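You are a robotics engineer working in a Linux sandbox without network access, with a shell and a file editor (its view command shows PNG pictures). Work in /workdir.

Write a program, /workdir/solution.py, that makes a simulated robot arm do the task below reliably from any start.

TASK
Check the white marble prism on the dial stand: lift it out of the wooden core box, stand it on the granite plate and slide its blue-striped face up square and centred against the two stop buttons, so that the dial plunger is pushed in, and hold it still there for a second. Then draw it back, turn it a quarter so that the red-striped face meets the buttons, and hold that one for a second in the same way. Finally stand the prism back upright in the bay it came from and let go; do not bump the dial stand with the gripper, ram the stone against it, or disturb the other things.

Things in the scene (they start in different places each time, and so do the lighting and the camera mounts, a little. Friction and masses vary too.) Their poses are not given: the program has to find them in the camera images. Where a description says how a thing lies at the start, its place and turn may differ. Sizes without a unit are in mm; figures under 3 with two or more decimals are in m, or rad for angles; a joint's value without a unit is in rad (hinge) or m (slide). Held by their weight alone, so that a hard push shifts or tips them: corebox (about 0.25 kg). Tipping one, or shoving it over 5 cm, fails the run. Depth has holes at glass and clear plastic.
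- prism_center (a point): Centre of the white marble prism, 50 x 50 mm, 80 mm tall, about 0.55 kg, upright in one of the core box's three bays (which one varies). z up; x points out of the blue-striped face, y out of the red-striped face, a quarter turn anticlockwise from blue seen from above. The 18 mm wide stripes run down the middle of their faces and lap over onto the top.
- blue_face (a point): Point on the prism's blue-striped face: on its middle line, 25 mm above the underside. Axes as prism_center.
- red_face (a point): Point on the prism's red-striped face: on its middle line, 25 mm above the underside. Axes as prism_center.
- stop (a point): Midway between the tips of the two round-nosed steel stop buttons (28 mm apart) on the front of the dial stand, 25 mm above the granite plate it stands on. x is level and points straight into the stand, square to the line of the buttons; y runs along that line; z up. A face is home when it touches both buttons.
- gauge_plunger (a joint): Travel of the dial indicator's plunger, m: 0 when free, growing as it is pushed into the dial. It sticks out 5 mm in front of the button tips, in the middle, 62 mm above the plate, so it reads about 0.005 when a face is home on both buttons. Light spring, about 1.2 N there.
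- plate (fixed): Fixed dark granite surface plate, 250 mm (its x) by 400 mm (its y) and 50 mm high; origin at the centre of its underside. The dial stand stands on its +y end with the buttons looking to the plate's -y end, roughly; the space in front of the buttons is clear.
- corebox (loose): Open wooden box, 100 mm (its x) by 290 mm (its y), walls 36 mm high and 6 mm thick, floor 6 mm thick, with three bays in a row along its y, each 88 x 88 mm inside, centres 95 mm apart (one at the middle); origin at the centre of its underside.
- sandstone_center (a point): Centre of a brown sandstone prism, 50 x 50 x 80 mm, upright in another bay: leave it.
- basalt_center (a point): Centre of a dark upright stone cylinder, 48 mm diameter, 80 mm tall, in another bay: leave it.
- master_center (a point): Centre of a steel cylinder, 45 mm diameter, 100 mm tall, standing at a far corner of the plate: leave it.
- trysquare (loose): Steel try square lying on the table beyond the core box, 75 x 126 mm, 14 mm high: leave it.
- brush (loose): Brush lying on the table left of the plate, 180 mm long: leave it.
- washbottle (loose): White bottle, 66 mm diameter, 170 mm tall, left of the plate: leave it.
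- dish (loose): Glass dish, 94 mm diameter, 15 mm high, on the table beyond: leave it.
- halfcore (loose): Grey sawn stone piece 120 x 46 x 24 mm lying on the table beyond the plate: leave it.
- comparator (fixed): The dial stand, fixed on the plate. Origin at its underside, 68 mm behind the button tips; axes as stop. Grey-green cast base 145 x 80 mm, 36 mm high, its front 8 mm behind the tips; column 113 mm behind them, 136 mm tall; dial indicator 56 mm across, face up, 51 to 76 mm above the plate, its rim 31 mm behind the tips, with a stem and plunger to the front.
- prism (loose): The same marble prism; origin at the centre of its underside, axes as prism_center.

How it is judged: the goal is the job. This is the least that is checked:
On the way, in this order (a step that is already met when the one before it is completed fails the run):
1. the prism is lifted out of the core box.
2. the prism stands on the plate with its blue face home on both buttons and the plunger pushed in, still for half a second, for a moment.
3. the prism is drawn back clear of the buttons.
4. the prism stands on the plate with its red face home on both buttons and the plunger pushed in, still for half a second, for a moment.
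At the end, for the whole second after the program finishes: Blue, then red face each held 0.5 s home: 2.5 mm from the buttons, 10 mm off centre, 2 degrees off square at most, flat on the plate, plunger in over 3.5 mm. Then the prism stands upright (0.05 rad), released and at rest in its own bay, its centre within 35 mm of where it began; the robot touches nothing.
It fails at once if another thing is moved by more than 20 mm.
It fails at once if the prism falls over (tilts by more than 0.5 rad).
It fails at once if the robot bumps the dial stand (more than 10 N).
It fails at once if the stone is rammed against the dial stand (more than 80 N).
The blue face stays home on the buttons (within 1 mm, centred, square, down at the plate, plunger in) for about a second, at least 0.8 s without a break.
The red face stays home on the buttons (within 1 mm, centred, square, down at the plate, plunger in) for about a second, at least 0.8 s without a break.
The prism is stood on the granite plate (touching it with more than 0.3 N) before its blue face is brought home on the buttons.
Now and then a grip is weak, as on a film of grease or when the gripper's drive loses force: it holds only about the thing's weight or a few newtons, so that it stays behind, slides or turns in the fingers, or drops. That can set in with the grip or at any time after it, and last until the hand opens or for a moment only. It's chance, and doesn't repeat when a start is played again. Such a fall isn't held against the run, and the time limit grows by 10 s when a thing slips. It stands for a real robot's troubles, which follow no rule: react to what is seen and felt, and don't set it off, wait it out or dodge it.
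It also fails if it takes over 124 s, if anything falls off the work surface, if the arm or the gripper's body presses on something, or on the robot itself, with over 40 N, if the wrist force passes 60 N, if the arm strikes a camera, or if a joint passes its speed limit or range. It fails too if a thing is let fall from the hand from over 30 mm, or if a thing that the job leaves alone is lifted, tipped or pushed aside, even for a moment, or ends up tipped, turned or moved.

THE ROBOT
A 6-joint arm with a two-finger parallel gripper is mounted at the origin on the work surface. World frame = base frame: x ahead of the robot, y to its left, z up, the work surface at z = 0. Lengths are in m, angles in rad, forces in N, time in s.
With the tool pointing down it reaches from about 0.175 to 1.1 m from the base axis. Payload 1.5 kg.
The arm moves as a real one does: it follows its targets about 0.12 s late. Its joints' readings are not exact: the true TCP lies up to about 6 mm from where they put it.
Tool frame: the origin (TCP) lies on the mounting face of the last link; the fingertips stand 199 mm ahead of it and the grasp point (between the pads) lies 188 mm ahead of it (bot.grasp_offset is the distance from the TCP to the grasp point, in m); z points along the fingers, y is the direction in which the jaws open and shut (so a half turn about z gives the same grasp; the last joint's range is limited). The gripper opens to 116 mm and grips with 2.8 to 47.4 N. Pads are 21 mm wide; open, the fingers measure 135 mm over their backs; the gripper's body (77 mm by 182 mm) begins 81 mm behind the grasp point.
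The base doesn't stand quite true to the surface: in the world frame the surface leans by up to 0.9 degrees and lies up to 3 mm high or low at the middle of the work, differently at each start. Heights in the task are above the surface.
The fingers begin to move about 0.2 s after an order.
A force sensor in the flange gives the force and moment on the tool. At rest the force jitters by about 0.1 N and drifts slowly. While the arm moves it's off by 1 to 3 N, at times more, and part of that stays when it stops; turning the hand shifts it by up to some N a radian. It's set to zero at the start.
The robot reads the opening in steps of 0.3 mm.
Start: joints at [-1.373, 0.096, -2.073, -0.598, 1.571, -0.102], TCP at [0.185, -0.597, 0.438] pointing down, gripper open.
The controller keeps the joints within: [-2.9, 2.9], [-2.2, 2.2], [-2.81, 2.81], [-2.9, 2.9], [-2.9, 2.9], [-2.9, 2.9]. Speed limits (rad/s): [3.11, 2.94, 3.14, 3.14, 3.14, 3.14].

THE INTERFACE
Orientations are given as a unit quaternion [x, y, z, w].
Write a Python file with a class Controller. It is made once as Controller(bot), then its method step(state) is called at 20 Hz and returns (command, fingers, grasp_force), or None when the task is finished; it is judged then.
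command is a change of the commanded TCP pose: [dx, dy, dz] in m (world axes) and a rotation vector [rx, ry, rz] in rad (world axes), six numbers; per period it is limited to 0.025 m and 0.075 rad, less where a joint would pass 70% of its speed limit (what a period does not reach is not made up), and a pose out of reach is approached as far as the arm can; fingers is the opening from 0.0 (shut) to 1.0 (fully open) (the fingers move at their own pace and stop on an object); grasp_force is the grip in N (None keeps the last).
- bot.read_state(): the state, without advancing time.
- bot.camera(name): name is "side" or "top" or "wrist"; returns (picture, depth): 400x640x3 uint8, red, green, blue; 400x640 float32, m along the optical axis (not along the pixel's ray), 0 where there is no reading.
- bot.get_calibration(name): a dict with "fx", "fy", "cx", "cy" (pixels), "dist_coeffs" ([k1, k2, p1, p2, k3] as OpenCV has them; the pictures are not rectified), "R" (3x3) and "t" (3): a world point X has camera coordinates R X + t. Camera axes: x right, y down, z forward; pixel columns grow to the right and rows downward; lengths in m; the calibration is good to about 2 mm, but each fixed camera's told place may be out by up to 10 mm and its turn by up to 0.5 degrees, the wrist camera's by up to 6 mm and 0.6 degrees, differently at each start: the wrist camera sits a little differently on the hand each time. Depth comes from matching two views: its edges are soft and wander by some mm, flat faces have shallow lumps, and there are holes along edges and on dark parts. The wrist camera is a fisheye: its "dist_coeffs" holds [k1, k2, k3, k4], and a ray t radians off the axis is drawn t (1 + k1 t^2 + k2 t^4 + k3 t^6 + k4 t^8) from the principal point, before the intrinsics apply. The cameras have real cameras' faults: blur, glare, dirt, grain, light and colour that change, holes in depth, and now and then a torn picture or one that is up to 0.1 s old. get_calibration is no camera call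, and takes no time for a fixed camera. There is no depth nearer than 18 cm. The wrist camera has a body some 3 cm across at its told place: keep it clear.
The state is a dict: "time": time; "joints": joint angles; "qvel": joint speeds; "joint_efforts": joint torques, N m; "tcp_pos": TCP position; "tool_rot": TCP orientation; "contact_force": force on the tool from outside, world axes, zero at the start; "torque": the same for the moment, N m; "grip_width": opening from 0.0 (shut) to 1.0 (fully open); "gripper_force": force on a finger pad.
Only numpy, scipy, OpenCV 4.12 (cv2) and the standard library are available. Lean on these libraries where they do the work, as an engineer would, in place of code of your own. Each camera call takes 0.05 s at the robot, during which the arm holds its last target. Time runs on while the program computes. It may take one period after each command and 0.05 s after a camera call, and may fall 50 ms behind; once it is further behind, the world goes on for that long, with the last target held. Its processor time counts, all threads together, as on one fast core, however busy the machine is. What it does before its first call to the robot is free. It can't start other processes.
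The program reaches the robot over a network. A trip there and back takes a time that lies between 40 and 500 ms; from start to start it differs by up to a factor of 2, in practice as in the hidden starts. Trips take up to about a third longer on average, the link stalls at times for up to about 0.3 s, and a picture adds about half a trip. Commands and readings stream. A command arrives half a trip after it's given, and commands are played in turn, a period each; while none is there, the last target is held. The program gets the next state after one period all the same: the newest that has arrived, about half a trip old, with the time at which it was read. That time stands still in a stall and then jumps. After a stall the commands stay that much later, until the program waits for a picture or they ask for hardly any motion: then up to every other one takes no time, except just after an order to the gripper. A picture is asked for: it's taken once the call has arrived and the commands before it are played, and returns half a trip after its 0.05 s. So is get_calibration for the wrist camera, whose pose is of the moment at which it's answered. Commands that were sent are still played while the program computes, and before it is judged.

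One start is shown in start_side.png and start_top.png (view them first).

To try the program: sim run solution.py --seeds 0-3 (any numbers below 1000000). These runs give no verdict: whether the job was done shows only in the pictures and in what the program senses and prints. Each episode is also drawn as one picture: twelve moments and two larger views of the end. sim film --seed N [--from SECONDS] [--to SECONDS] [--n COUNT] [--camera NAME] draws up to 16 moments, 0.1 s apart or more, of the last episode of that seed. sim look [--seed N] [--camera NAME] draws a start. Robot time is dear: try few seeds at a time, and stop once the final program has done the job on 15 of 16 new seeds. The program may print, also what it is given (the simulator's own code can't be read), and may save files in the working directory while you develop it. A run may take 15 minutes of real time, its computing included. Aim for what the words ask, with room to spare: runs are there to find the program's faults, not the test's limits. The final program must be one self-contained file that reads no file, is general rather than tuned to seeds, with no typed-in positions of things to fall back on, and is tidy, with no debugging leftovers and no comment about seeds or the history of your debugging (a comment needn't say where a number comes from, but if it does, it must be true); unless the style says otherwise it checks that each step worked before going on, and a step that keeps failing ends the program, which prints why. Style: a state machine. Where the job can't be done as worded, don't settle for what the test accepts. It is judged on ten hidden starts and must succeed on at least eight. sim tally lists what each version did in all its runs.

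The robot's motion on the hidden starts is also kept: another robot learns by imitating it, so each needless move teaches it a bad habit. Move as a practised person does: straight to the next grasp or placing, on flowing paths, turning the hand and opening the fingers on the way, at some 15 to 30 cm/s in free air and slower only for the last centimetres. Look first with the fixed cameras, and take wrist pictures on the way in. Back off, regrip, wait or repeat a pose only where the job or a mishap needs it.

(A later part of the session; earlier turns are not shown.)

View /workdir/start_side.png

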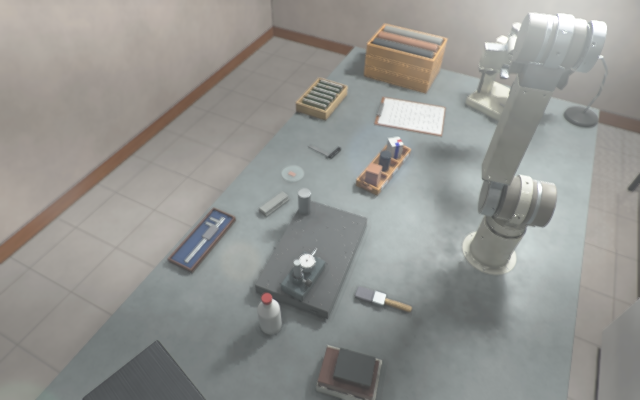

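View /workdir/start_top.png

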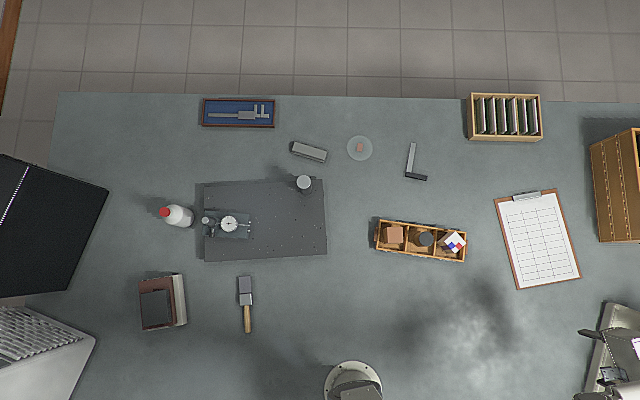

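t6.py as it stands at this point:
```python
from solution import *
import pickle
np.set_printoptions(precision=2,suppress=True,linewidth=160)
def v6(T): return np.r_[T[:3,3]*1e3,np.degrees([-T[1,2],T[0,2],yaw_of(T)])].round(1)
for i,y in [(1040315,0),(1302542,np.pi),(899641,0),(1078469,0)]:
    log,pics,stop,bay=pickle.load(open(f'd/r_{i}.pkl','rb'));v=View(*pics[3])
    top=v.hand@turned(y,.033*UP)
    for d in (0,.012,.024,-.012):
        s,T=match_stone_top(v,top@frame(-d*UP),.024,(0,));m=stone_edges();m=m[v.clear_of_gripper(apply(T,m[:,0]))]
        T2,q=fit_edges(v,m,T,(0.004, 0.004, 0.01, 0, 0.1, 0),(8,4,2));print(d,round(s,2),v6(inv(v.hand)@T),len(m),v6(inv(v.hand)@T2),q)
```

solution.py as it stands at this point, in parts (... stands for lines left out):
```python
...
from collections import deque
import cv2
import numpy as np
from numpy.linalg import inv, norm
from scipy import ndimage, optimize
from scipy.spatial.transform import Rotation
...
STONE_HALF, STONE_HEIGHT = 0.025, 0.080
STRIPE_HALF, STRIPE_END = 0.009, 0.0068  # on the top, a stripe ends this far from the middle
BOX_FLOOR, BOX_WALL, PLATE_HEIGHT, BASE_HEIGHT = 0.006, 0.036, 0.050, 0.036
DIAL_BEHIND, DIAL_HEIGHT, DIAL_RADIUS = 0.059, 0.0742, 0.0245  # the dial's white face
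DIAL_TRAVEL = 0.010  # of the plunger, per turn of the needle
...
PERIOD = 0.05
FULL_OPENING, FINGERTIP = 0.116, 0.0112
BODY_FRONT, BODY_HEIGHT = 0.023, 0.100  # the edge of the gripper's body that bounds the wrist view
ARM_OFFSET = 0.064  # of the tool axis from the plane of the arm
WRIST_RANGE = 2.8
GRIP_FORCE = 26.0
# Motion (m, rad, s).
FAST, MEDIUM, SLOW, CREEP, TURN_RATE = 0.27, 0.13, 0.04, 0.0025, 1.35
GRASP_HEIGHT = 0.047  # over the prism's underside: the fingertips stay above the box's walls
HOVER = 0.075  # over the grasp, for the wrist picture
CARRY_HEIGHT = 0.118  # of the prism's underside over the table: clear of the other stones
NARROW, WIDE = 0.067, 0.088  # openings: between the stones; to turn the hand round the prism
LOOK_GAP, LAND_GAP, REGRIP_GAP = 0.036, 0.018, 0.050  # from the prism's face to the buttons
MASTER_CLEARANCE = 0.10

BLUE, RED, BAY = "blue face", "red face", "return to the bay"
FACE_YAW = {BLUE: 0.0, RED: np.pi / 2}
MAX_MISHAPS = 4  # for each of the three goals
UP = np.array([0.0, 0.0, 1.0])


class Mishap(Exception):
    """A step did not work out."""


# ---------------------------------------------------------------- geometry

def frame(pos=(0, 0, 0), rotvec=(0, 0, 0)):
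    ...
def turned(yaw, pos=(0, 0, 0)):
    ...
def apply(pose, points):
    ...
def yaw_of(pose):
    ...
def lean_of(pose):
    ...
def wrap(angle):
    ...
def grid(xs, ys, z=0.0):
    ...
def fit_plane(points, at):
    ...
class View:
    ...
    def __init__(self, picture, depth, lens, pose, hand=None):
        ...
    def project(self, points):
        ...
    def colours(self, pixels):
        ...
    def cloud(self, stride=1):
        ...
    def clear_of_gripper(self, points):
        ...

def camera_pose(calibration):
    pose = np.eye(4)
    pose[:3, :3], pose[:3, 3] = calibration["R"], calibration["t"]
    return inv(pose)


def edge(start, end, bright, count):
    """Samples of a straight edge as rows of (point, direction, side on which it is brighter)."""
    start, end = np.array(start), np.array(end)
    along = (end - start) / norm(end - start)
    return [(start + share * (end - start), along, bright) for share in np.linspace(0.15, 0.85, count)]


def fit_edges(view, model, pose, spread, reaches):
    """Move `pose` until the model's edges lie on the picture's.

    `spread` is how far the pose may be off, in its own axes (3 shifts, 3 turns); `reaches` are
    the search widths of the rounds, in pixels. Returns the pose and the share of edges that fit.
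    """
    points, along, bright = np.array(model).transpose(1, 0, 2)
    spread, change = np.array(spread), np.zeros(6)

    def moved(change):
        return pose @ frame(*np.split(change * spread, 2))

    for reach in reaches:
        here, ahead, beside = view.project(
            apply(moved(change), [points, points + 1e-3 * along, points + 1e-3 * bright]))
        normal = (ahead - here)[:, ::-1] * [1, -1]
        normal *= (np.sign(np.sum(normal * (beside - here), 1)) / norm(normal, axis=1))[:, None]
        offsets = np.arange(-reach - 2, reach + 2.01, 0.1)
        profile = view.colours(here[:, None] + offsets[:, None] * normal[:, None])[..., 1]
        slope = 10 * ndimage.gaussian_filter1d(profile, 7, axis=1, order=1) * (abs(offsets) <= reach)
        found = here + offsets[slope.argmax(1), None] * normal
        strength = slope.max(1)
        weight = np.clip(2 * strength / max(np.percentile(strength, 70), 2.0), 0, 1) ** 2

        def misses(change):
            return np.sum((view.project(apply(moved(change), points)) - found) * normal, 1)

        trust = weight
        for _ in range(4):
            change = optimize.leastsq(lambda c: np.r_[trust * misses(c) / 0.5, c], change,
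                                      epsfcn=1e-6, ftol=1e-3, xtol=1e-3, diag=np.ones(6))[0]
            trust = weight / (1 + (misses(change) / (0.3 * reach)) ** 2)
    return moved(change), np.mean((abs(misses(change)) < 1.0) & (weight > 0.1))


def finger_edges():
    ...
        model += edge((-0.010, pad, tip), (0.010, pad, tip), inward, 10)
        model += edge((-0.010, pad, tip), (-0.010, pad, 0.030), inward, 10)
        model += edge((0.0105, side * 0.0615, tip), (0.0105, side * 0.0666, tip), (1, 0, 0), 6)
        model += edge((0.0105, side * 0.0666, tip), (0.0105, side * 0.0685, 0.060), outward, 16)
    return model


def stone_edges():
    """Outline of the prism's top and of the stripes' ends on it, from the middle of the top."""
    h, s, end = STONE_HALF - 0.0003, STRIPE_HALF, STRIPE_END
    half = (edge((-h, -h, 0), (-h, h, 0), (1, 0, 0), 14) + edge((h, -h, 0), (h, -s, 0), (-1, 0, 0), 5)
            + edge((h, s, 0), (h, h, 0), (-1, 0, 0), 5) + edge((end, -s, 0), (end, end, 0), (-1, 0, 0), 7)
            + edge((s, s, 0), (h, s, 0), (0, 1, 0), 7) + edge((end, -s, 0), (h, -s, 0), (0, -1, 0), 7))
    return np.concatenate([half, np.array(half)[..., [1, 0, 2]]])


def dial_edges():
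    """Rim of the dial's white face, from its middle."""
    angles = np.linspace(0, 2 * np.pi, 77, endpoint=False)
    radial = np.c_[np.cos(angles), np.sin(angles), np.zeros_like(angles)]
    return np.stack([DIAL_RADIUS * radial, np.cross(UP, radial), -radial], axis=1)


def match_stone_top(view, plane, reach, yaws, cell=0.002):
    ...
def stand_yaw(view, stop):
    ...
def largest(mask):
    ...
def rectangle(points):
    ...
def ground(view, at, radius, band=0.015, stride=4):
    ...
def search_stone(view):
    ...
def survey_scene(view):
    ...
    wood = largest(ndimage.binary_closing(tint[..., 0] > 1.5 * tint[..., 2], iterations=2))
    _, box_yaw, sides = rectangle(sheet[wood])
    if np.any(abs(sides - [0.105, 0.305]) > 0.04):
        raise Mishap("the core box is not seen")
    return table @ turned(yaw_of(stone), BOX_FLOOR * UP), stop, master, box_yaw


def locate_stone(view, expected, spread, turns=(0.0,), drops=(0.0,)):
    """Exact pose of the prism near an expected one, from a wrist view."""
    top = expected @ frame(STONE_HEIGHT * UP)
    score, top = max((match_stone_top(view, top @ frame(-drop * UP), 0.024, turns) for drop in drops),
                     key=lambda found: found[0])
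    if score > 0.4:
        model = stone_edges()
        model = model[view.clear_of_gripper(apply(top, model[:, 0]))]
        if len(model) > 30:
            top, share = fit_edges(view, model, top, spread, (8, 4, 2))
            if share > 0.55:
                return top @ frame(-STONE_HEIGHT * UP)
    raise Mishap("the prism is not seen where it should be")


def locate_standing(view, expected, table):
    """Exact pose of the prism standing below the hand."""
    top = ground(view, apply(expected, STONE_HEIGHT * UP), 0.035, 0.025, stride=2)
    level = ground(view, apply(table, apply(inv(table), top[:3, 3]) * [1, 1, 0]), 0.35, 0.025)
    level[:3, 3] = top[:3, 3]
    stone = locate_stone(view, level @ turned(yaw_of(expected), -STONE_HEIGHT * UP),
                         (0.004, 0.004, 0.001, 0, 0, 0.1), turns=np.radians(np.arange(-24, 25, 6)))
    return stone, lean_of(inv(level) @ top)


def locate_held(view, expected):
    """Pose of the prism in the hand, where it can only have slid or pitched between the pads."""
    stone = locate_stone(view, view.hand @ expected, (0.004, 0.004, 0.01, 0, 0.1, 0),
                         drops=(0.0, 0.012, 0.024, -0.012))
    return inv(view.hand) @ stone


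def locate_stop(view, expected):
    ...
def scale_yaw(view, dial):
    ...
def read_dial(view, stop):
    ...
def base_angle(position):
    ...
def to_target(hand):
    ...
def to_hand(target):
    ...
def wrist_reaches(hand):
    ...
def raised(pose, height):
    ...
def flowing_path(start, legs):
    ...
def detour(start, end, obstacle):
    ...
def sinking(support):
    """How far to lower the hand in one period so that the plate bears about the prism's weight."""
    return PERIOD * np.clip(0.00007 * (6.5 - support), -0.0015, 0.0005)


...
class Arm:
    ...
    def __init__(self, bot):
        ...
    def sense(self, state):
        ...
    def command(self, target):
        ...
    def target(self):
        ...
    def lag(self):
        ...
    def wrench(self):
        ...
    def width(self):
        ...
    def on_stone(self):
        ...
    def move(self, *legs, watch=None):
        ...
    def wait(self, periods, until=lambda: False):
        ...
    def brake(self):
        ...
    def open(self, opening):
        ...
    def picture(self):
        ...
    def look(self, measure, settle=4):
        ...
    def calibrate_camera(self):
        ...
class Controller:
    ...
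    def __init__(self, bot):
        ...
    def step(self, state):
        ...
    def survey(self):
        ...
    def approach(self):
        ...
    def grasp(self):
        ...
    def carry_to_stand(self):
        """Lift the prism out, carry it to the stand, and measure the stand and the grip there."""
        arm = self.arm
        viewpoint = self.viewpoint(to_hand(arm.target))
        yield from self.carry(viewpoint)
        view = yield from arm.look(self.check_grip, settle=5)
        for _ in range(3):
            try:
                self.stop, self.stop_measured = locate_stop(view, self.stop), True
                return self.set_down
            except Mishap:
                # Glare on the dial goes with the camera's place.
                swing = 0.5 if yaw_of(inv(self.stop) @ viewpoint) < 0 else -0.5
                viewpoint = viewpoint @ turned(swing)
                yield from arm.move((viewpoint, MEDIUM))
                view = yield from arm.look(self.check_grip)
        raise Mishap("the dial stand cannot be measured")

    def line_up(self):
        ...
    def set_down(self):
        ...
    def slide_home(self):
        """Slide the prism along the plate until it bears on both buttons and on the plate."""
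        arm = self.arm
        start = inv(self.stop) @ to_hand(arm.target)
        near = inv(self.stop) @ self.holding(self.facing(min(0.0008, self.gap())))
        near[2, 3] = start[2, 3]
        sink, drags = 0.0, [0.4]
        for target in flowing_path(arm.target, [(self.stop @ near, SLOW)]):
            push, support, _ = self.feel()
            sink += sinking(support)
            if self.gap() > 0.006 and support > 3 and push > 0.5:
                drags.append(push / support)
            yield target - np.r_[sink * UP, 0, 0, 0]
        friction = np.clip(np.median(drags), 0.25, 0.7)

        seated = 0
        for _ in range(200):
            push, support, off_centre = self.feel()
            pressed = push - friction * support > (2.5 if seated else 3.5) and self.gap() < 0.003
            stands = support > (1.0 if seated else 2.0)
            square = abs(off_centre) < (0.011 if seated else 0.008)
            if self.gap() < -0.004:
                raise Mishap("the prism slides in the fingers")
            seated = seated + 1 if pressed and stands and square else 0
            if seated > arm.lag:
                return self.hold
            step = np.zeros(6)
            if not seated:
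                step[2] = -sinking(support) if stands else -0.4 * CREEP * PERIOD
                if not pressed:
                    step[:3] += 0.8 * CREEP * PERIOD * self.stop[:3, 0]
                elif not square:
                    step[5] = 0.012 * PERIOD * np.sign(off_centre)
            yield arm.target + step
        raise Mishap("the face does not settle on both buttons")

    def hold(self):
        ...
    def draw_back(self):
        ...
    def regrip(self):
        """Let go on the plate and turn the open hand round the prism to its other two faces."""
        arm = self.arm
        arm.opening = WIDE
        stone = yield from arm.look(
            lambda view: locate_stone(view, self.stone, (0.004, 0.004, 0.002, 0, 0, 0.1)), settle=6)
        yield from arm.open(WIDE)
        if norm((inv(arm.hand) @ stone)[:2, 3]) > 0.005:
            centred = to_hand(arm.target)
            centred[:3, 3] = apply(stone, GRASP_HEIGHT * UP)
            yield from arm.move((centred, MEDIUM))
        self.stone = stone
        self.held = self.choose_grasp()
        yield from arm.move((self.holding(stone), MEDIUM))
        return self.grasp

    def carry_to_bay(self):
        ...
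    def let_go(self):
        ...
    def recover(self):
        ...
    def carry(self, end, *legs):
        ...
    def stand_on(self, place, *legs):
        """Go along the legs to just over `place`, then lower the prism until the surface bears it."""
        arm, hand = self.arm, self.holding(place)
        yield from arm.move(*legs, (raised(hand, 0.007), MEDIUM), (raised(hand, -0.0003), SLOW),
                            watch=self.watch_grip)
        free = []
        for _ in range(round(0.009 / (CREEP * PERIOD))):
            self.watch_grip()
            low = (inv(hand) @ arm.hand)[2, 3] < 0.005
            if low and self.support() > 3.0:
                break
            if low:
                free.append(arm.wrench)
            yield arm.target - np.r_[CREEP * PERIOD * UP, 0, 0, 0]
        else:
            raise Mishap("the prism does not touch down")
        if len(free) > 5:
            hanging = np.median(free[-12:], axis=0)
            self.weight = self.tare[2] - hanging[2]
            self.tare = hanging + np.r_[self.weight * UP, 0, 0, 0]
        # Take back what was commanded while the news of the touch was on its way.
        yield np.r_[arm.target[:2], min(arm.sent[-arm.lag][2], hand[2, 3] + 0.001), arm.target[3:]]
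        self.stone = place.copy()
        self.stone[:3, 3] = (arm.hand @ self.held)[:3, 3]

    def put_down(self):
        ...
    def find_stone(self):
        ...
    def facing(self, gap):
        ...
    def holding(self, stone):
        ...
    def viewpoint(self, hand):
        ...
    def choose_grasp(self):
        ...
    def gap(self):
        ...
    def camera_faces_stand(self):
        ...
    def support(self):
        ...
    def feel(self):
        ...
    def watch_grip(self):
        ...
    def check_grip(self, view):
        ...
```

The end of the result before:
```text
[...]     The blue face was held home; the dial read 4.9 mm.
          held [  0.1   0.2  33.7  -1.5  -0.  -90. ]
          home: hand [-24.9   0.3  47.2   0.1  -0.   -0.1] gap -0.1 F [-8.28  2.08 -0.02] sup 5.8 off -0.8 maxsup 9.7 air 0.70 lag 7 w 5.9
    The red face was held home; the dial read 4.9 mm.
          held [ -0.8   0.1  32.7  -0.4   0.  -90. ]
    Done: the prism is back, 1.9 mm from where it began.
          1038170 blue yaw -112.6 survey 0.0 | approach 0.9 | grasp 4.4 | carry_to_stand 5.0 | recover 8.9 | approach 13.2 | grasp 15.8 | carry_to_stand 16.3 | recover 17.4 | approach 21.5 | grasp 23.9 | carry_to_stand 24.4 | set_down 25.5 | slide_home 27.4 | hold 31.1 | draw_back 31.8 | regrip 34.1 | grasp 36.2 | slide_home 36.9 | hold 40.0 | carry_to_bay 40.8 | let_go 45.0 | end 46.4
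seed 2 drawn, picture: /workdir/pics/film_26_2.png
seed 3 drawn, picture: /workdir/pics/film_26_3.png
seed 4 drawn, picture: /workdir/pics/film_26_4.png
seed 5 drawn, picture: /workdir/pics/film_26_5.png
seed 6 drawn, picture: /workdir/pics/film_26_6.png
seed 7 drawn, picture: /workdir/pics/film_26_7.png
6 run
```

```bash
cd /workdir; cat > t6.py <<'E'
from solution import *
import pickle,glob
np.set_printoptions(precision=2,suppress=True,linewidth=160)
def v6(T): return np.r_[T[:3,3]*1e3,np.degrees([-T[1,2],T[0,2],yaw_of(T)])].round(1)
if __name__=='__main__':
  ims=[]
  for i,y in [(1040315,0),(1302542,np.pi),(899641,0),(1078469,np.pi),(1138472,0),(1114840,np.pi),(863005,0),(1038170,0)]:
    log,pics,stop,bay=pickle.load(open(f'd/r_{i}.pkl','rb'));v=View(*pics[3])
    T=v.hand@locate_held(v,turned(y,-.047*UP))@frame(.08*UP)
    a=v.rgb[180:340,270:430,::-1];a=(255*(a/a.max()).clip(0,1)**.7).astype(np.uint8);a=cv2.resize(a,None,fx=3,fy=3,interpolation=cv2.INTER_CUBIC)
    m=np.r_[stone_edges()[:,0],apply(turned(y),[(.025,k*.005,-.08) for k in range(-5,6)])]
    for p in v.project(apply(T,m)): cv2.circle(a,(int((p[0]-270+.5)*3),int((p[1]-180+.5)*3)),1,(0,255,0),-1)
    ims.append(a)
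  cv2.imwrite('a.png',np.vstack([np.hstack(ims[:4]),np.hstack(ims[4:])]))
E
python3 t6.py
cat > lg.py <<'E'
import pickle,sys,numpy as np
log=pickle.load(open(f'd/r_{sys.argv[1]}.pkl','rb'))[0]
for l in [l for l in log if float(sys.argv[2])<=l[1]<=float(sys.argv[3])][::int(sys.argv[4])]:
    print('%-9s %5.2f'%(l[0][:9],l[1]),'c %6.1f %5.1f %5.1f %5.1f'%tuple(l[2][[0,1,2,5]]),' h %6.1f %5.1f %5.1f %5.1f'%tuple(l[3][[0,1,2,5]]),' F %5.1f %5.1f %5.1f'%tuple(l[4]),'M %d %d %d'%tuple(1e3*l[5]),'g %.1f %.0f'%(l[6]*1e3,l[7]),'sup %.1f'%l[9])
E
python3 lg.py 863005 10.3 13.2 2; echo; python3 lg.py 1038170 35.8 41.5 3
```

View /workdir/a.png

```text
set_down  10.31 c  -53.1  -0.5  66.4   0.6  h  -58.2  -4.9  95.2   3.6  F -11.8   3.5  -6.2 M 113 298 -432 g 50.0 26 sup -0.8
set_down  10.41 c  -47.8   0.2  56.4   0.0  h  -58.2  -5.0  95.2   3.6  F -11.8   3.6  -6.2 M 115 298 -435 g 50.0 26 sup -0.7
set_down  10.51 c  -44.3   0.1  50.0   0.0  h  -57.8  -5.6  94.4   3.5  F -11.7   3.7  -6.0 M 141 310 -433 g 50.0 26 sup -0.5
set_down  10.60 c  -43.9   0.0  46.4   0.0  h  -56.5  -7.0  90.6   2.7  F -11.9   3.5  -5.4 M 137 320 -434 g 50.0 26 sup 0.1
set_down  10.71 c  -43.9  -0.0  45.0   0.0  h  -53.5  -7.2  79.8   1.4  F -12.4   2.6  -5.0 M 43 310 -435 g 50.0 26 sup 0.4
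set_down  10.81 c  -43.9  -0.0  44.8   0.0  h  -50.6  -3.1  65.2   0.4  F -12.7   2.7  -6.3 M 56 343 -426 g 50.0 26 sup -0.9
set_down  10.91 c  -43.9  -0.0  44.6   0.0  h  -46.5  -0.1  53.9   0.1  F -12.0   3.7  -6.8 M 134 329 -430 g 50.0 26 sup -1.3
set_down  11.01 c  -43.9  -0.0  44.3   0.0  h  -43.8   0.3  48.2   0.1  F -11.3   3.8  -6.4 M 115 267 -426 g 50.0 26 sup -0.9
slide_hom 11.11 c  -43.8   0.0  46.3   0.0  h  -42.9  -1.4  47.6   0.1  F -12.0   5.4   4.2 M 736 430 -412 g 50.0 26 sup 9.7
slide_hom 11.21 c  -42.3   0.0  46.3   0.0  h  -42.8  -1.6  47.6   0.0  F -12.4   5.7   6.0 M 887 486 -415 g 50.0 26 sup 11.5
slide_hom 11.31 c  -38.9   0.0  46.3   0.0  h  -42.8  -1.6  47.6   0.0  F -12.3   5.5   4.6 M 844 476 -416 g 50.0 26 sup 10.1
slide_hom 11.40 c  -34.9   0.0  46.4   0.0  h  -42.7  -1.9  47.6   0.0  F -12.6   6.1   7.6 M 1028 527 -413 g 50.0 26 sup 13.1
slide_hom 11.51 c  -30.9   0.0  46.4   0.0  h  -42.7  -1.9  47.7   0.0  F -12.6   6.3   9.0 M 1074 536 -420 g 50.0 26 sup 14.5
slide_hom 11.61 c  -27.8   0.0  46.5   0.0  h  -42.6  -1.9  47.7  -0.0  F -13.1   5.6   8.7 M 912 663 -396 g 50.0 26 sup 14.2
slide_hom 11.70 c  -26.7   0.0  46.5   0.0  h  -41.5  -1.4  47.7  -0.1  F -14.3   2.9   7.2 M 266 884 -388 g 50.0 26 sup 12.6
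slide_hom 11.81 c  -26.6   0.0  46.6   0.0  h  -38.5  -0.1  47.7  -0.1  F -14.3   2.4   7.3 M 127 884 -398 g 50.0 26 sup 12.7
slide_hom 11.90 c  -26.4   0.0  46.6   0.0  h  -35.1   0.3  47.7  -0.1  F -14.5   3.4   7.0 M 308 909 -390 g 50.0 26 sup 12.5
slide_hom 12.01 c  -26.2   0.0  46.6   0.0  h  -30.9   0.3  47.7  -0.0  F -14.2   3.8   5.6 M 366 853 -391 g 50.0 26 sup 11.1
slide_hom 12.11 c  -26.1   0.0  46.7  -0.0  h  -28.7   0.2  47.7  -0.0  F -17.0   4.3   7.4 M 477 1427 -392 g 50.0 26 sup 12.9
slide_hom 12.21 c  -26.1   0.0  46.7  -0.1  h  -27.8   0.2  47.7  -0.0  F -17.2   3.8   6.5 M 403 1429 -400 g 50.0 26 sup 12.0
slide_hom 12.31 c  -26.1   0.0  46.8  -0.2  h  -27.5   0.2  47.7  -0.0  F -16.0   3.2   5.5 M 256 1170 -415 g 50.0 26 sup 11.0
slide_hom 12.41 c  -26.1   0.0  46.8  -0.2  h  -27.3   0.2  47.7  -0.1  F -15.6   3.0   5.0 M 193 1083 -415 g 50.0 26 sup 10.5
slide_hom 12.51 c  -26.1   0.0  46.8  -0.3  h  -27.1   0.3  47.7  -0.1  F -15.4   2.9   4.9 M 174 1066 -415 g 50.0 26 sup 10.3
slide_hom 12.60 c  -26.1   0.0  46.8  -0.4  h  -27.0   0.3  47.7  -0.1  F -15.2   2.6   4.9 M 114 1017 -410 g 50.0 26 sup 10.3
slide_hom 12.71 c  -26.1   0.0  46.9  -0.4  h  -26.9   0.3  47.6  -0.2  F -15.4   3.1   4.9 M 234 1025 -395 g 50.0 26 sup 10.4
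slide_hom 12.80 c  -26.1   0.0  46.9  -0.5  h  -26.8   0.3  47.6  -0.2  F -15.4   3.4   5.0 M 316 1016 -391 g 50.0 26 sup 10.4
slide_hom 12.91 c  -26.1   0.0  46.9  -0.6  h  -26.8   0.3  47.6  -0.3  F -15.2   3.4   4.6 M 279 974 -391 g 50.0 26 sup 10.1
slide_hom 13.01 c  -26.1   0.0  46.9  -0.7  h  -26.8   0.3  47.6  -0.4  F -14.9   3.3   4.6 M 277 942 -388 g 50.0 26 sup 10.1
slide_hom 13.11 c  -26.1   0.0  47.0  -0.7  h  -26.8   0.3  47.6  -0.4  F -14.9   3.3   4.6 M 292 925 -388 g 50.0 26 sup 10.1

regrip    35.81 c  -74.9  -1.5  48.1 -10.7  h  -75.1  -1.1  47.8 -37.2  F   2.9  -0.2  -0.7 M -21 -44 -3 g 87.9 0 sup 5.2
regrip    35.95 c  -74.9  -1.6  48.3  -1.9  h  -75.1  -0.9  47.7 -26.3  F   2.1   0.1  -0.2 M -13 -36 0 g 87.9 0 sup 5.7
regrip    36.10 c  -74.9  -1.6  48.3  -0.5  h  -75.1  -0.6  47.5 -14.7  F   1.3   0.1  -0.7 M -8 -20 0 g 87.9 0 sup 5.2
grasp     36.25 c  -74.9  -1.6  48.3  -0.5  h  -75.1  -0.5  47.4  -4.9  F   0.0   0.0   0.0 M 0 0 0 g 87.9 0 sup 5.9
grasp     36.40 c  -74.9  -1.6  48.3  -0.5  h  -75.1  -0.4  47.3  -1.2  F   0.0   0.0   0.0 M 0 0 0 g 87.9 0 sup 5.9
grasp     36.56 c  -74.9  -1.6  48.3  -0.5  h  -75.0  -0.1  47.1  -0.6  F   0.0   0.0   0.0 M 0 0 0 g 87.6 0 sup 5.9
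grasp     36.70 c  -74.9  -1.6  48.3  -0.5  h  -74.9  -0.0  47.1  -0.5  F   0.0   0.0   0.0 M 0 0 0 g 72.7 0 sup 5.9
grasp     36.86 c  -74.9  -1.6  48.3  -0.5  h  -74.8  -0.1  47.1  -0.5  F  -0.2  -1.5   0.6 M -283 47 5 g 52.1 2 sup 6.4
slide_hom 37.01 c  -73.3  -1.6  48.3  -0.5  h  -74.8  -0.0  47.1  -0.5  F   1.1   1.0   3.9 M 177 -198 9 g 50.0 26 sup 9.7
slide_hom 37.16 c  -67.9  -1.4  48.3  -0.4  h  -75.0   0.2  47.2  -0.6  F  -0.1  -0.5  -3.0 M -157 3 4 g 50.0 26 sup 2.9
slide_hom 37.31 c  -61.9  -1.2  48.2  -0.4  h  -75.0   0.4  47.2  -0.6  F  -0.1  -0.3  -5.1 M -49 23 6 g 50.0 26 sup 0.8
slide_hom 37.46 c  -55.9  -1.0  48.2  -0.3  h  -72.8   0.4  47.3  -0.7  F  -0.5  -0.1  -5.8 M 1 64 0 g 50.0 26 sup 0.0
slide_hom 37.61 c  -49.9  -0.8  48.1  -0.2  h  -65.3  -0.6  48.4  -0.6  F  -0.5  -0.0  -6.2 M 0 25 4 g 50.0 26 sup -0.4
slide_hom 37.75 c  -43.9  -0.6  48.0  -0.2  h  -58.2  -0.9  49.2  -0.4  F  -0.2   0.0  -5.8 M 1 0 -3 g 50.0 26 sup 0.1
slide_hom 37.91 c  -37.9  -0.4  48.0  -0.1  h  -51.3  -0.9  49.7  -0.3  F  -0.2  -0.0  -5.7 M 8 1 4 g 50.0 26 sup 0.1
slide_hom 38.05 c  -31.9  -0.2  47.9  -0.1  h  -45.4  -1.0  50.2  -0.2  F  -0.5   0.1  -5.8 M 9 10 2 g 50.0 26 sup 0.1
slide_hom 38.21 c  -26.9  -0.0  47.8  -0.0  h  -39.1  -1.1  50.9  -0.1  F  -0.0  -0.0  -5.6 M 10 7 2 g 50.0 26 sup 0.3
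slide_hom 38.36 c  -25.8   0.0  47.8   0.0  h  -33.2  -0.7  50.0  -0.1  F  -0.1  -0.0  -5.5 M 12 7 2 g 50.0 26 sup 0.3
slide_hom 38.50 c  -25.5   0.0  47.6   0.0  h  -28.8  -0.4  49.1  -0.0  F  -2.7   0.2  -5.3 M 26 436 6 g 50.0 26 sup 0.6
slide_hom 38.66 c  -25.5   0.0  47.5   0.0  h  -26.5  -0.4  48.8  -0.0  F  -3.7  -0.5  -5.4 M -29 642 -6 g 50.0 26 sup 0.4
slide_hom 38.80 c  -25.2   0.0  47.3   0.0  h  -25.8  -0.2  48.6  -0.0  F  -2.3  -0.7  -5.3 M -30 362 -7 g 50.0 26 sup 0.6
slide_hom 38.96 c  -24.9   0.0  47.2   0.0  h  -25.5  -0.1  48.3  -0.0  F  -1.7  -0.3  -5.3 M -12 279 -7 g 50.0 26 sup 0.5
slide_hom 39.11 c  -24.6   0.0  47.0   0.0  h  -25.3   0.0  48.1  -0.0  F  -1.7  -0.6  -5.6 M -20 280 -3 g 50.0 26 sup 0.3
slide_hom 39.26 c  -24.3   0.0  46.9   0.0  h  -25.1   0.2  47.8  -0.0  F  -2.7  -0.5  -5.1 M -21 516 -4 g 50.0 26 sup 0.7
slide_hom 39.41 c  -24.1   0.0  46.7   0.0  h  -25.0   0.2  47.6  -0.0  F  -4.4  -0.4  -5.0 M -43 878 -1 g 50.0 26 sup 0.8
slide_hom 39.55 c  -24.1   0.0  46.6   0.0  h  -25.0   0.3  47.4  -0.0  F  -6.2  -0.4  -4.6 M -65 1291 -8 g 50.0 26 sup 1.2
slide_hom 39.71 c  -24.1   0.0  46.5   0.0  h  -24.9   0.4  47.2  -0.1  F  -7.6  -0.3  -3.7 M -26 1579 1 g 50.0 26 sup 2.1
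slide_hom 39.86 c  -24.1   0.0  46.5   0.0  h  -24.9   0.4  47.2  -0.1  F  -8.0   0.5  -1.2 M 224 1661 27 g 50.0 26 sup 4.6
slide_hom 40.01 c  -24.1   0.0  46.5   0.0  h  -24.9   0.3  47.2  -0.1  F  -8.3   2.1  -0.0 M 562 1696 45 g 50.0 26 sup 5.8
hold      40.48 c  -24.1   0.0  46.5   0.0  h  -24.9   0.3  47.2  -0.1  F  -8.3   2.1  -0.2 M 635 1699 37 g 50.0 26 sup 5.5
hold      40.63 c  -24.1   0.0  46.5   0.0  h  -24.9   0.3  47.2  -0.1  F  -8.1   2.1  -0.2 M 635 1693 48 g 50.0 26 sup 5.6
hold      40.77 c  -24.1   0.0  46.5   0.0  h  -24.9   0.3  47.2  -0.1  F  -8.2   2.2  -0.2 M 638 1693 46 g 50.0 26 sup 5.6
carry_to_ 40.92 c  -26.2   0.0  47.0   0.0  h  -24.9   0.3  47.2  -0.1  F  -8.2   2.1  -0.1 M 637 1693 45 g 50.0 26 sup 5.7
carry_to_ 41.08 c  -38.7  -0.0  52.7   0.0  h  -24.9   0.3  47.2  -0.1  F  -8.2   2.1  -0.2 M 634 1694 44 g 50.0 26 sup 5.5
carry_to_ 41.23 c  -62.7  -0.0  72.3   0.0  h  -24.9   0.3  47.2  -0.0  F  -8.3   2.1  -0.2 M 609 1695 34 g 50.0 26 sup 5.6
carry_to_ 41.38 c  -91.2   1.4  98.3  -0.2  h  -29.5  -0.5  49.0   0.4  F   0.1   0.4  -5.3 M 109 51 -9 g 50.0 26 sup 0.6
```

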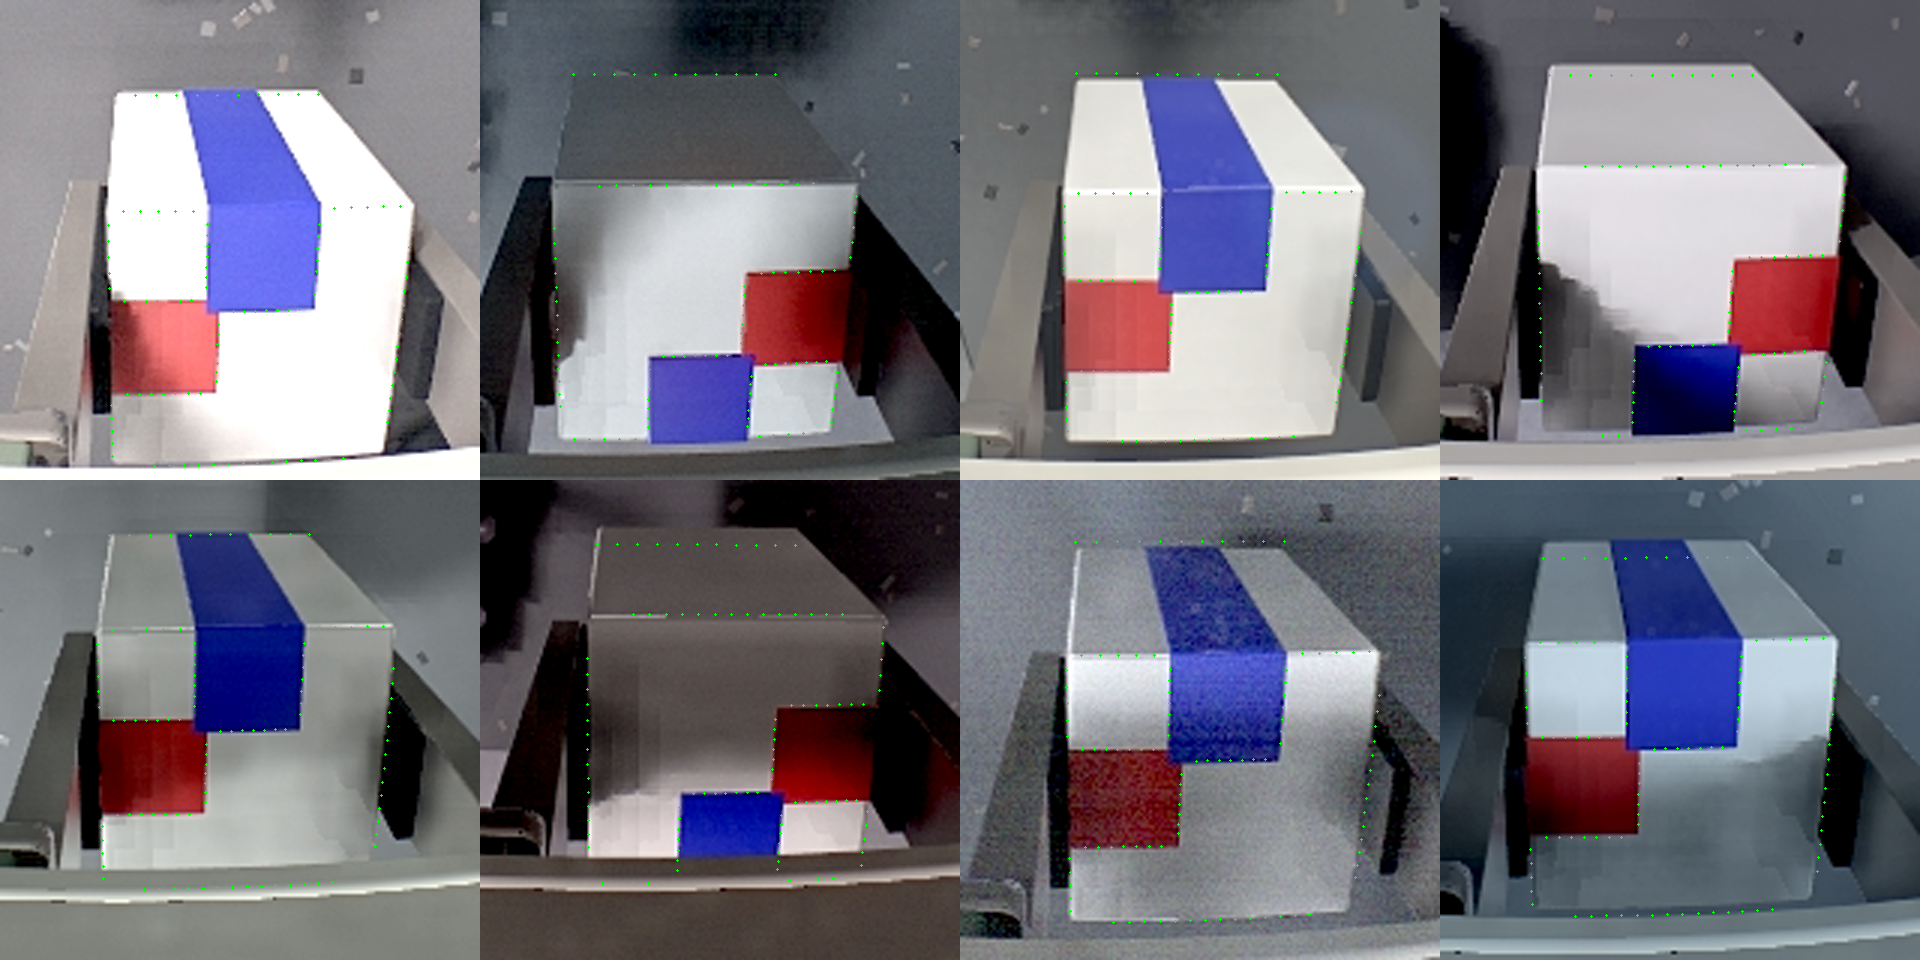

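```bash
cd /workdir; cat > ed.py <<'E'
s=open('solution.py').read()
def rep(a,b):
    global s
    assert s.count(a)==1,(s.count(a),a)
    s=s.replace(a,b)
def between(a,b,new):
    global s
    i=s.index(a);j=s.index(b,i);s=s[:i]+new+s[j:]
def save(): open('solution.py','w').write(s)
E
python3 - <<'E'
from ed import *
between('def edge(','def fit_edges','''def edge(start, end, bright, count):
    """Samples of a straight edge as rows of (point, direction, side on which it is brighter or EITHER)."""
    start, end = np.array(start), np.array(end)
    along = (end - start) / norm(end - start)
    return [(start + share * (end - start), along, bright) for share in np.linspace(0.15, 0.85, count)]


''')
rep('UP = np.array([0.0, 0.0, 1.0])\n','UP = np.array([0.0, 0.0, 1.0])\nEITHER = (0, 0, 0)\n')
rep('''        normal *= (np.sign(np.sum(normal * (beside - here), 1)) / norm(normal, axis=1))[:, None]
''','''        normal *= (np.where(np.sum(normal * (beside - here), 1) < 0, -1, 1) / norm(normal, axis=1))[:, None]
''')
between('        profile = view.colours','        def misses','''        profile = view.colours(here[:, None] + offsets[:, None] * normal[:, None])
        slope = 10 * ndimage.gaussian_filter1d(profile, 7, axis=1, order=1)
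        slope = np.where(bright.any(1)[:, None], slope[..., 1], abs(slope).mean(2)) * (abs(offsets) <= reach)
        found = here + offsets[slope.argmax(1), None] * normal
        strength = slope.max(1)
        weight = np.clip(3 * strength / max(np.percentile(strength, 70), 4.0), 0, 1)

''')
rep("(weight > 0.1)","(weight > 0.2)")
between('def stone_edges','def dial_edges','''def mirrored(model):
    """Edges on the blue side of the prism together with their twins on the red side."""
    return np.concatenate([model, np.array(model)[..., [1, 0, 2]]])


def stripe_edges():
    """Outline of the stripes' ends on the prism's top, from the middle of the top."""
    h, s, end = STONE_HALF, STRIPE_HALF, STRIPE_END
    return mirrored(edge((end, -s, 0), (end, end, 0), (-1, 0, 0), 7) + edge((s, s, 0), (h, s, 0), (0, 1, 0), 7)
                    + edge((end, -s, 0), (h, -s, 0), (0, -1, 0), 7))


def top_edges():
    """The stripes' ends and the outline of the prism's top."""
    h, s = STONE_HALF - 0.0003, STRIPE_HALF
    outline = (edge((-h, -h, 0), (-h, h, 0), (1, 0, 0), 14) + edge((h, -h, 0), (h, -s, 0), (-1, 0, 0), 5)
               + edge((h, s, 0), (h, h, 0), (-1, 0, 0), 5))
    return np.concatenate([stripe_edges(), mirrored(outline)])


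def close_edges(yaw):
    """The stripes' ends and the silhouette of the prism between the fingers, seen from its side at `yaw`."""
    h, foot = STONE_HALF - 0.0002, -STONE_HEIGHT
    outline = edge((h, -h, foot), (h, h, foot), EITHER, 20)
    for y in (-h, h):
        outline += edge((h, y, 0), (-0.015, y, 0), (0, -np.sign(y), 0), 10) + edge((h, y, 0), (h, y, foot), EITHER, 8)
    return np.concatenate([stripe_edges(), apply(turned(yaw), outline)])


''')
rep("def locate_stone(view, expected, spread,","def locate_stone(view, expected, model, spread,")
rep("        model = stone_edges()\n","")
rep("-STONE_HEIGHT * UP),\n                         (0.004, 0.004, 0.001","-STONE_HEIGHT * UP), top_edges(),\n                         (0.004, 0.004, 0.001")
rep('''view.hand @ expected, (0.004, 0.004, 0.01, 0, 0.1, 0),
                         drops''','''view.hand @ expected, close_edges(-yaw_of(expected)),
                         (0.004, 0.004, 0.01, 0, 0.05, 0), drops''')
rep('''        stone = yield from arm.look(
            lambda view: locate_stone(view, self.stone, (0.004, 0.004, 0.002, 0, 0, 0.1)), settle=6)
''','''        model, spread = close_edges(-yaw_of(self.held)), (0.004, 0.004, 0.002, 0, 0, 0.1)
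        stone = yield from arm.look(lambda view: locate_stone(view, self.stone, model, spread), settle=6)
''')
between("        yield from arm.move(*legs, (raised(hand, 0.007)","        self.stone = place.copy()",'''        path = flowing_path(arm.target, [*legs, (raised(hand, 0.007), MEDIUM), (raised(hand, 0.0005), SLOW)])
        creep = path[-1] - np.outer(np.arange(0, 0.010, CREEP * PERIOD), np.r_[UP, 0, 0, 0])
        hanging = []
        for target in np.concatenate([path, creep]):
            self.watch_grip()
            offset = inv(hand) @ arm.hand
            if offset[2, 3] < 0.005 and len(hanging) > 2 and self.support() > 3.0:
                break
            if abs(yaw_of(offset)) < 0.05 and self.support() < 2.0:
                hanging.append(arm.wrench)
            yield target
        else:
            raise Mishap("the prism was not felt to touch down")
        # The sensor's zero shifts as the hand turns, so it is taken afresh just before the touch.
        self.tare = np.median(hanging[-14:], axis=0) + np.r_[self.weight * UP, 0, 0, 0]
        # Take back what was commanded while the news of the touch was on its way.
        yield np.r_[arm.target[:2], arm.hand[2, 3] - PRELOAD, arm.target[3:]]
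''')
rep("MASTER_CLEARANCE = 0.10\n","PRELOAD = 0.0009  # of the hand's target below the touch, to keep the prism on the plate\nMASTER_CLEARANCE = 0.10\n")
rep('''        near = inv(self.stop) @ self.holding(self.facing(min(0.0008, self.gap())))
        near[2, 3] = start[2, 3]
''','''        near = inv(self.stop) @ self.holding(self.facing(min(0.0018, self.gap())))
        near[2, 3] = start[2, 3] = (inv(self.stop) @ arm.hand)[2, 3] - PRELOAD
''')
rep("[(self.stop @ near, SLOW)]","[(self.stop @ start, SLOW / 2), (self.stop @ near, SLOW)]")
rep("np.clip(0.00007 * (6.5 - support), -0.0015, 0.0005)","np.interp(support, (0.5, 3.0, 7.0, 25.0), (0.0009, 0.0003, 0.0, -0.0015))")
rep("for _ in range(200):","for _ in range(140):")
rep('''        view = yield from arm.look(self.check_grip, settle=5)
''','''        view = yield from arm.look(self.check_grip, settle=5)
        self.weight = np.clip(self.tare[2] - arm.wrench[2], 4.4, 6.6)
''')
save()
E
cat > t8.py <<'E'
from t6 import *
import solution,sys
fe=solution.fit_edges
def f(*a):
    r=fe(*a);f.q=r[1];return r
solution.fit_edges=f
for fn in sorted(glob.glob('d/r_*.pkl')):
    log,pics,stop,bay=pickle.load(open(fn,'rb'));print(fn,end=': ')
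    for p in pics[3:]:
        v=View(*p)
        if v.hand is None: continue
        sc,y=max((match_stone_top(v,v.hand@turned(y,.033*UP),.004,(0,))[0],y) for y in np.arange(4)*np.pi/2)
        if sc<.5: continue
        try: r=v6(locate_held(v,turned(y,-.047*UP))@turned(-y,.08*UP));print('[%.2f %.2f x%.1f z%.1f p%.1f]'%(sc,f.q,r[0],r[2],r[4]),end=' ')
        except Mishap: print('FAIL',sc,f.q,end=' ')
    print()
E
python3 t8.py
```

```text
d/r_1038170.pkl: [0.72 0.95 x1.1 z33.7 p-0.0] [0.72 0.95 x1.1 z33.7 p-0.0] [0.72 0.94 x1.1 z33.8 p-0.0] [0.73 0.94 x-0.7 z32.3 p-0.2] [0.73 0.94 x-0.7 z32.3 p-0.2] [0.73 0.94 x-0.7 z32.3 p-0.2] [0.72 0.94 x-1.4 z31.4 p-0.1] [0.72 0.81 x-1.4 z31.6 p-0.0] [0.75 0.95 x-0.8 z31.6 p0.5] [0.73 0.74 x-0.5 z33.3 p-0.0] [0.69 0.94 x-0.6 z32.8 p0.0] 
d/r_1040315.pkl: [0.76 0.97 x-3.4 z34.6 p-0.0] [0.78 0.80 x-3.5 z34.8 p4.5] [0.80 0.87 x-3.0 z35.0 p0.4] [0.78 0.85 x-0.4 z31.2 p-0.0] [0.75 0.95 x-0.1 z31.6 p-0.0] 
d/r_1078469.pkl: [0.79 0.93 x-0.2 z32.8 p0.2] [0.79 0.93 x-0.2 z32.8 p0.2] [0.79 0.93 x-0.2 z32.8 p0.2] [0.78 0.95 x-0.2 z31.6 p0.0] [0.79 0.96 x-0.2 z31.7 p0.0] [0.78 0.95 x-0.2 z31.7 p0.1] [0.79 0.93 x-0.1 z31.9 p0.1] [0.79 0.94 x-0.1 z31.8 p0.1] [0.78 0.94 x-0.1 z31.8 p0.1] [0.78 0.95 x-0.3 z31.5 p0.0] [0.78 0.94 x-0.3 z31.5 p0.0] [0.78 0.94 x-0.3 z31.5 p0.0] [0.78 0.95 x-0.3 z31.3 p0.0] [0.78 0.95 x-0.2 z31.3 p0.0] 
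d/r_1114840.pkl: [0.72 0.83 x-1.3 z31.3 p0.1] [0.72 0.85 x-1.3 z31.3 p0.1] [0.72 0.84 x-1.3 z31.3 p0.1] [0.73 0.83 x-0.6 z31.4 p0.0] [0.72 0.81 x-0.5 z31.5 p0.0] [0.74 0.81 x-0.6 z31.4 p0.0] [0.72 0.86 x-0.4 z31.4 p0.0] [0.72 0.86 x-0.4 z31.4 p0.1] [0.73 0.86 x-0.3 z31.6 p0.1] [0.73 0.86 x-0.4 z31.5 p0.0] [0.72 0.84 x-0.3 z31.6 p0.1] [0.72 0.84 x-0.3 z31.6 p0.1] [0.73 0.84 x-0.6 z31.2 p0.0] [0.72 0.83 x-0.5 z31.4 p0.1] 
d/r_1138472.pkl: [0.77 0.94 x-0.7 z32.5 p-0.3] [0.80 0.83 x-0.5 z32.8 p0.3] [0.78 0.85 x0.2 z33.4 p0.6] [0.80 0.76 x0.7 z34.8 p-0.0] [0.70 0.90 x0.8 z34.9 p0.0] 
d/r_1302542.pkl: [0.87 0.78 x-0.3 z33.0 p0.2] [0.85 0.94 x-0.7 z32.2 p0.2] [0.83 0.91 x-0.6 z32.7 p0.3] [0.85 0.94 x0.2 z32.6 p-0.0] [0.84 0.88 x0.1 z32.6 p0.0] 
d/r_863005.pkl: [0.76 0.93 x-0.2 z33.3 p-0.2] [0.81 0.81 x-0.4 z32.8 p-0.1] [0.80 0.83 x1.2 z33.3 p1.5] [0.83 0.78 x1.5 z33.1 p0.9] [0.77 0.80 x-0.2 z31.8 p0.0] [0.70 0.85 x0.2 z32.5 p0.0] 
d/r_899641.pkl: [0.80 1.00 x-0.7 z32.5 p-0.2] [0.81 0.80 x-0.7 z32.7 p2.9] [0.79 0.83 x0.1 z33.7 p0.5] [0.77 0.88 x-0.2 z31.5 p-0.0] [0.72 0.85 x-0.1 z31.7 p-0.0]
```

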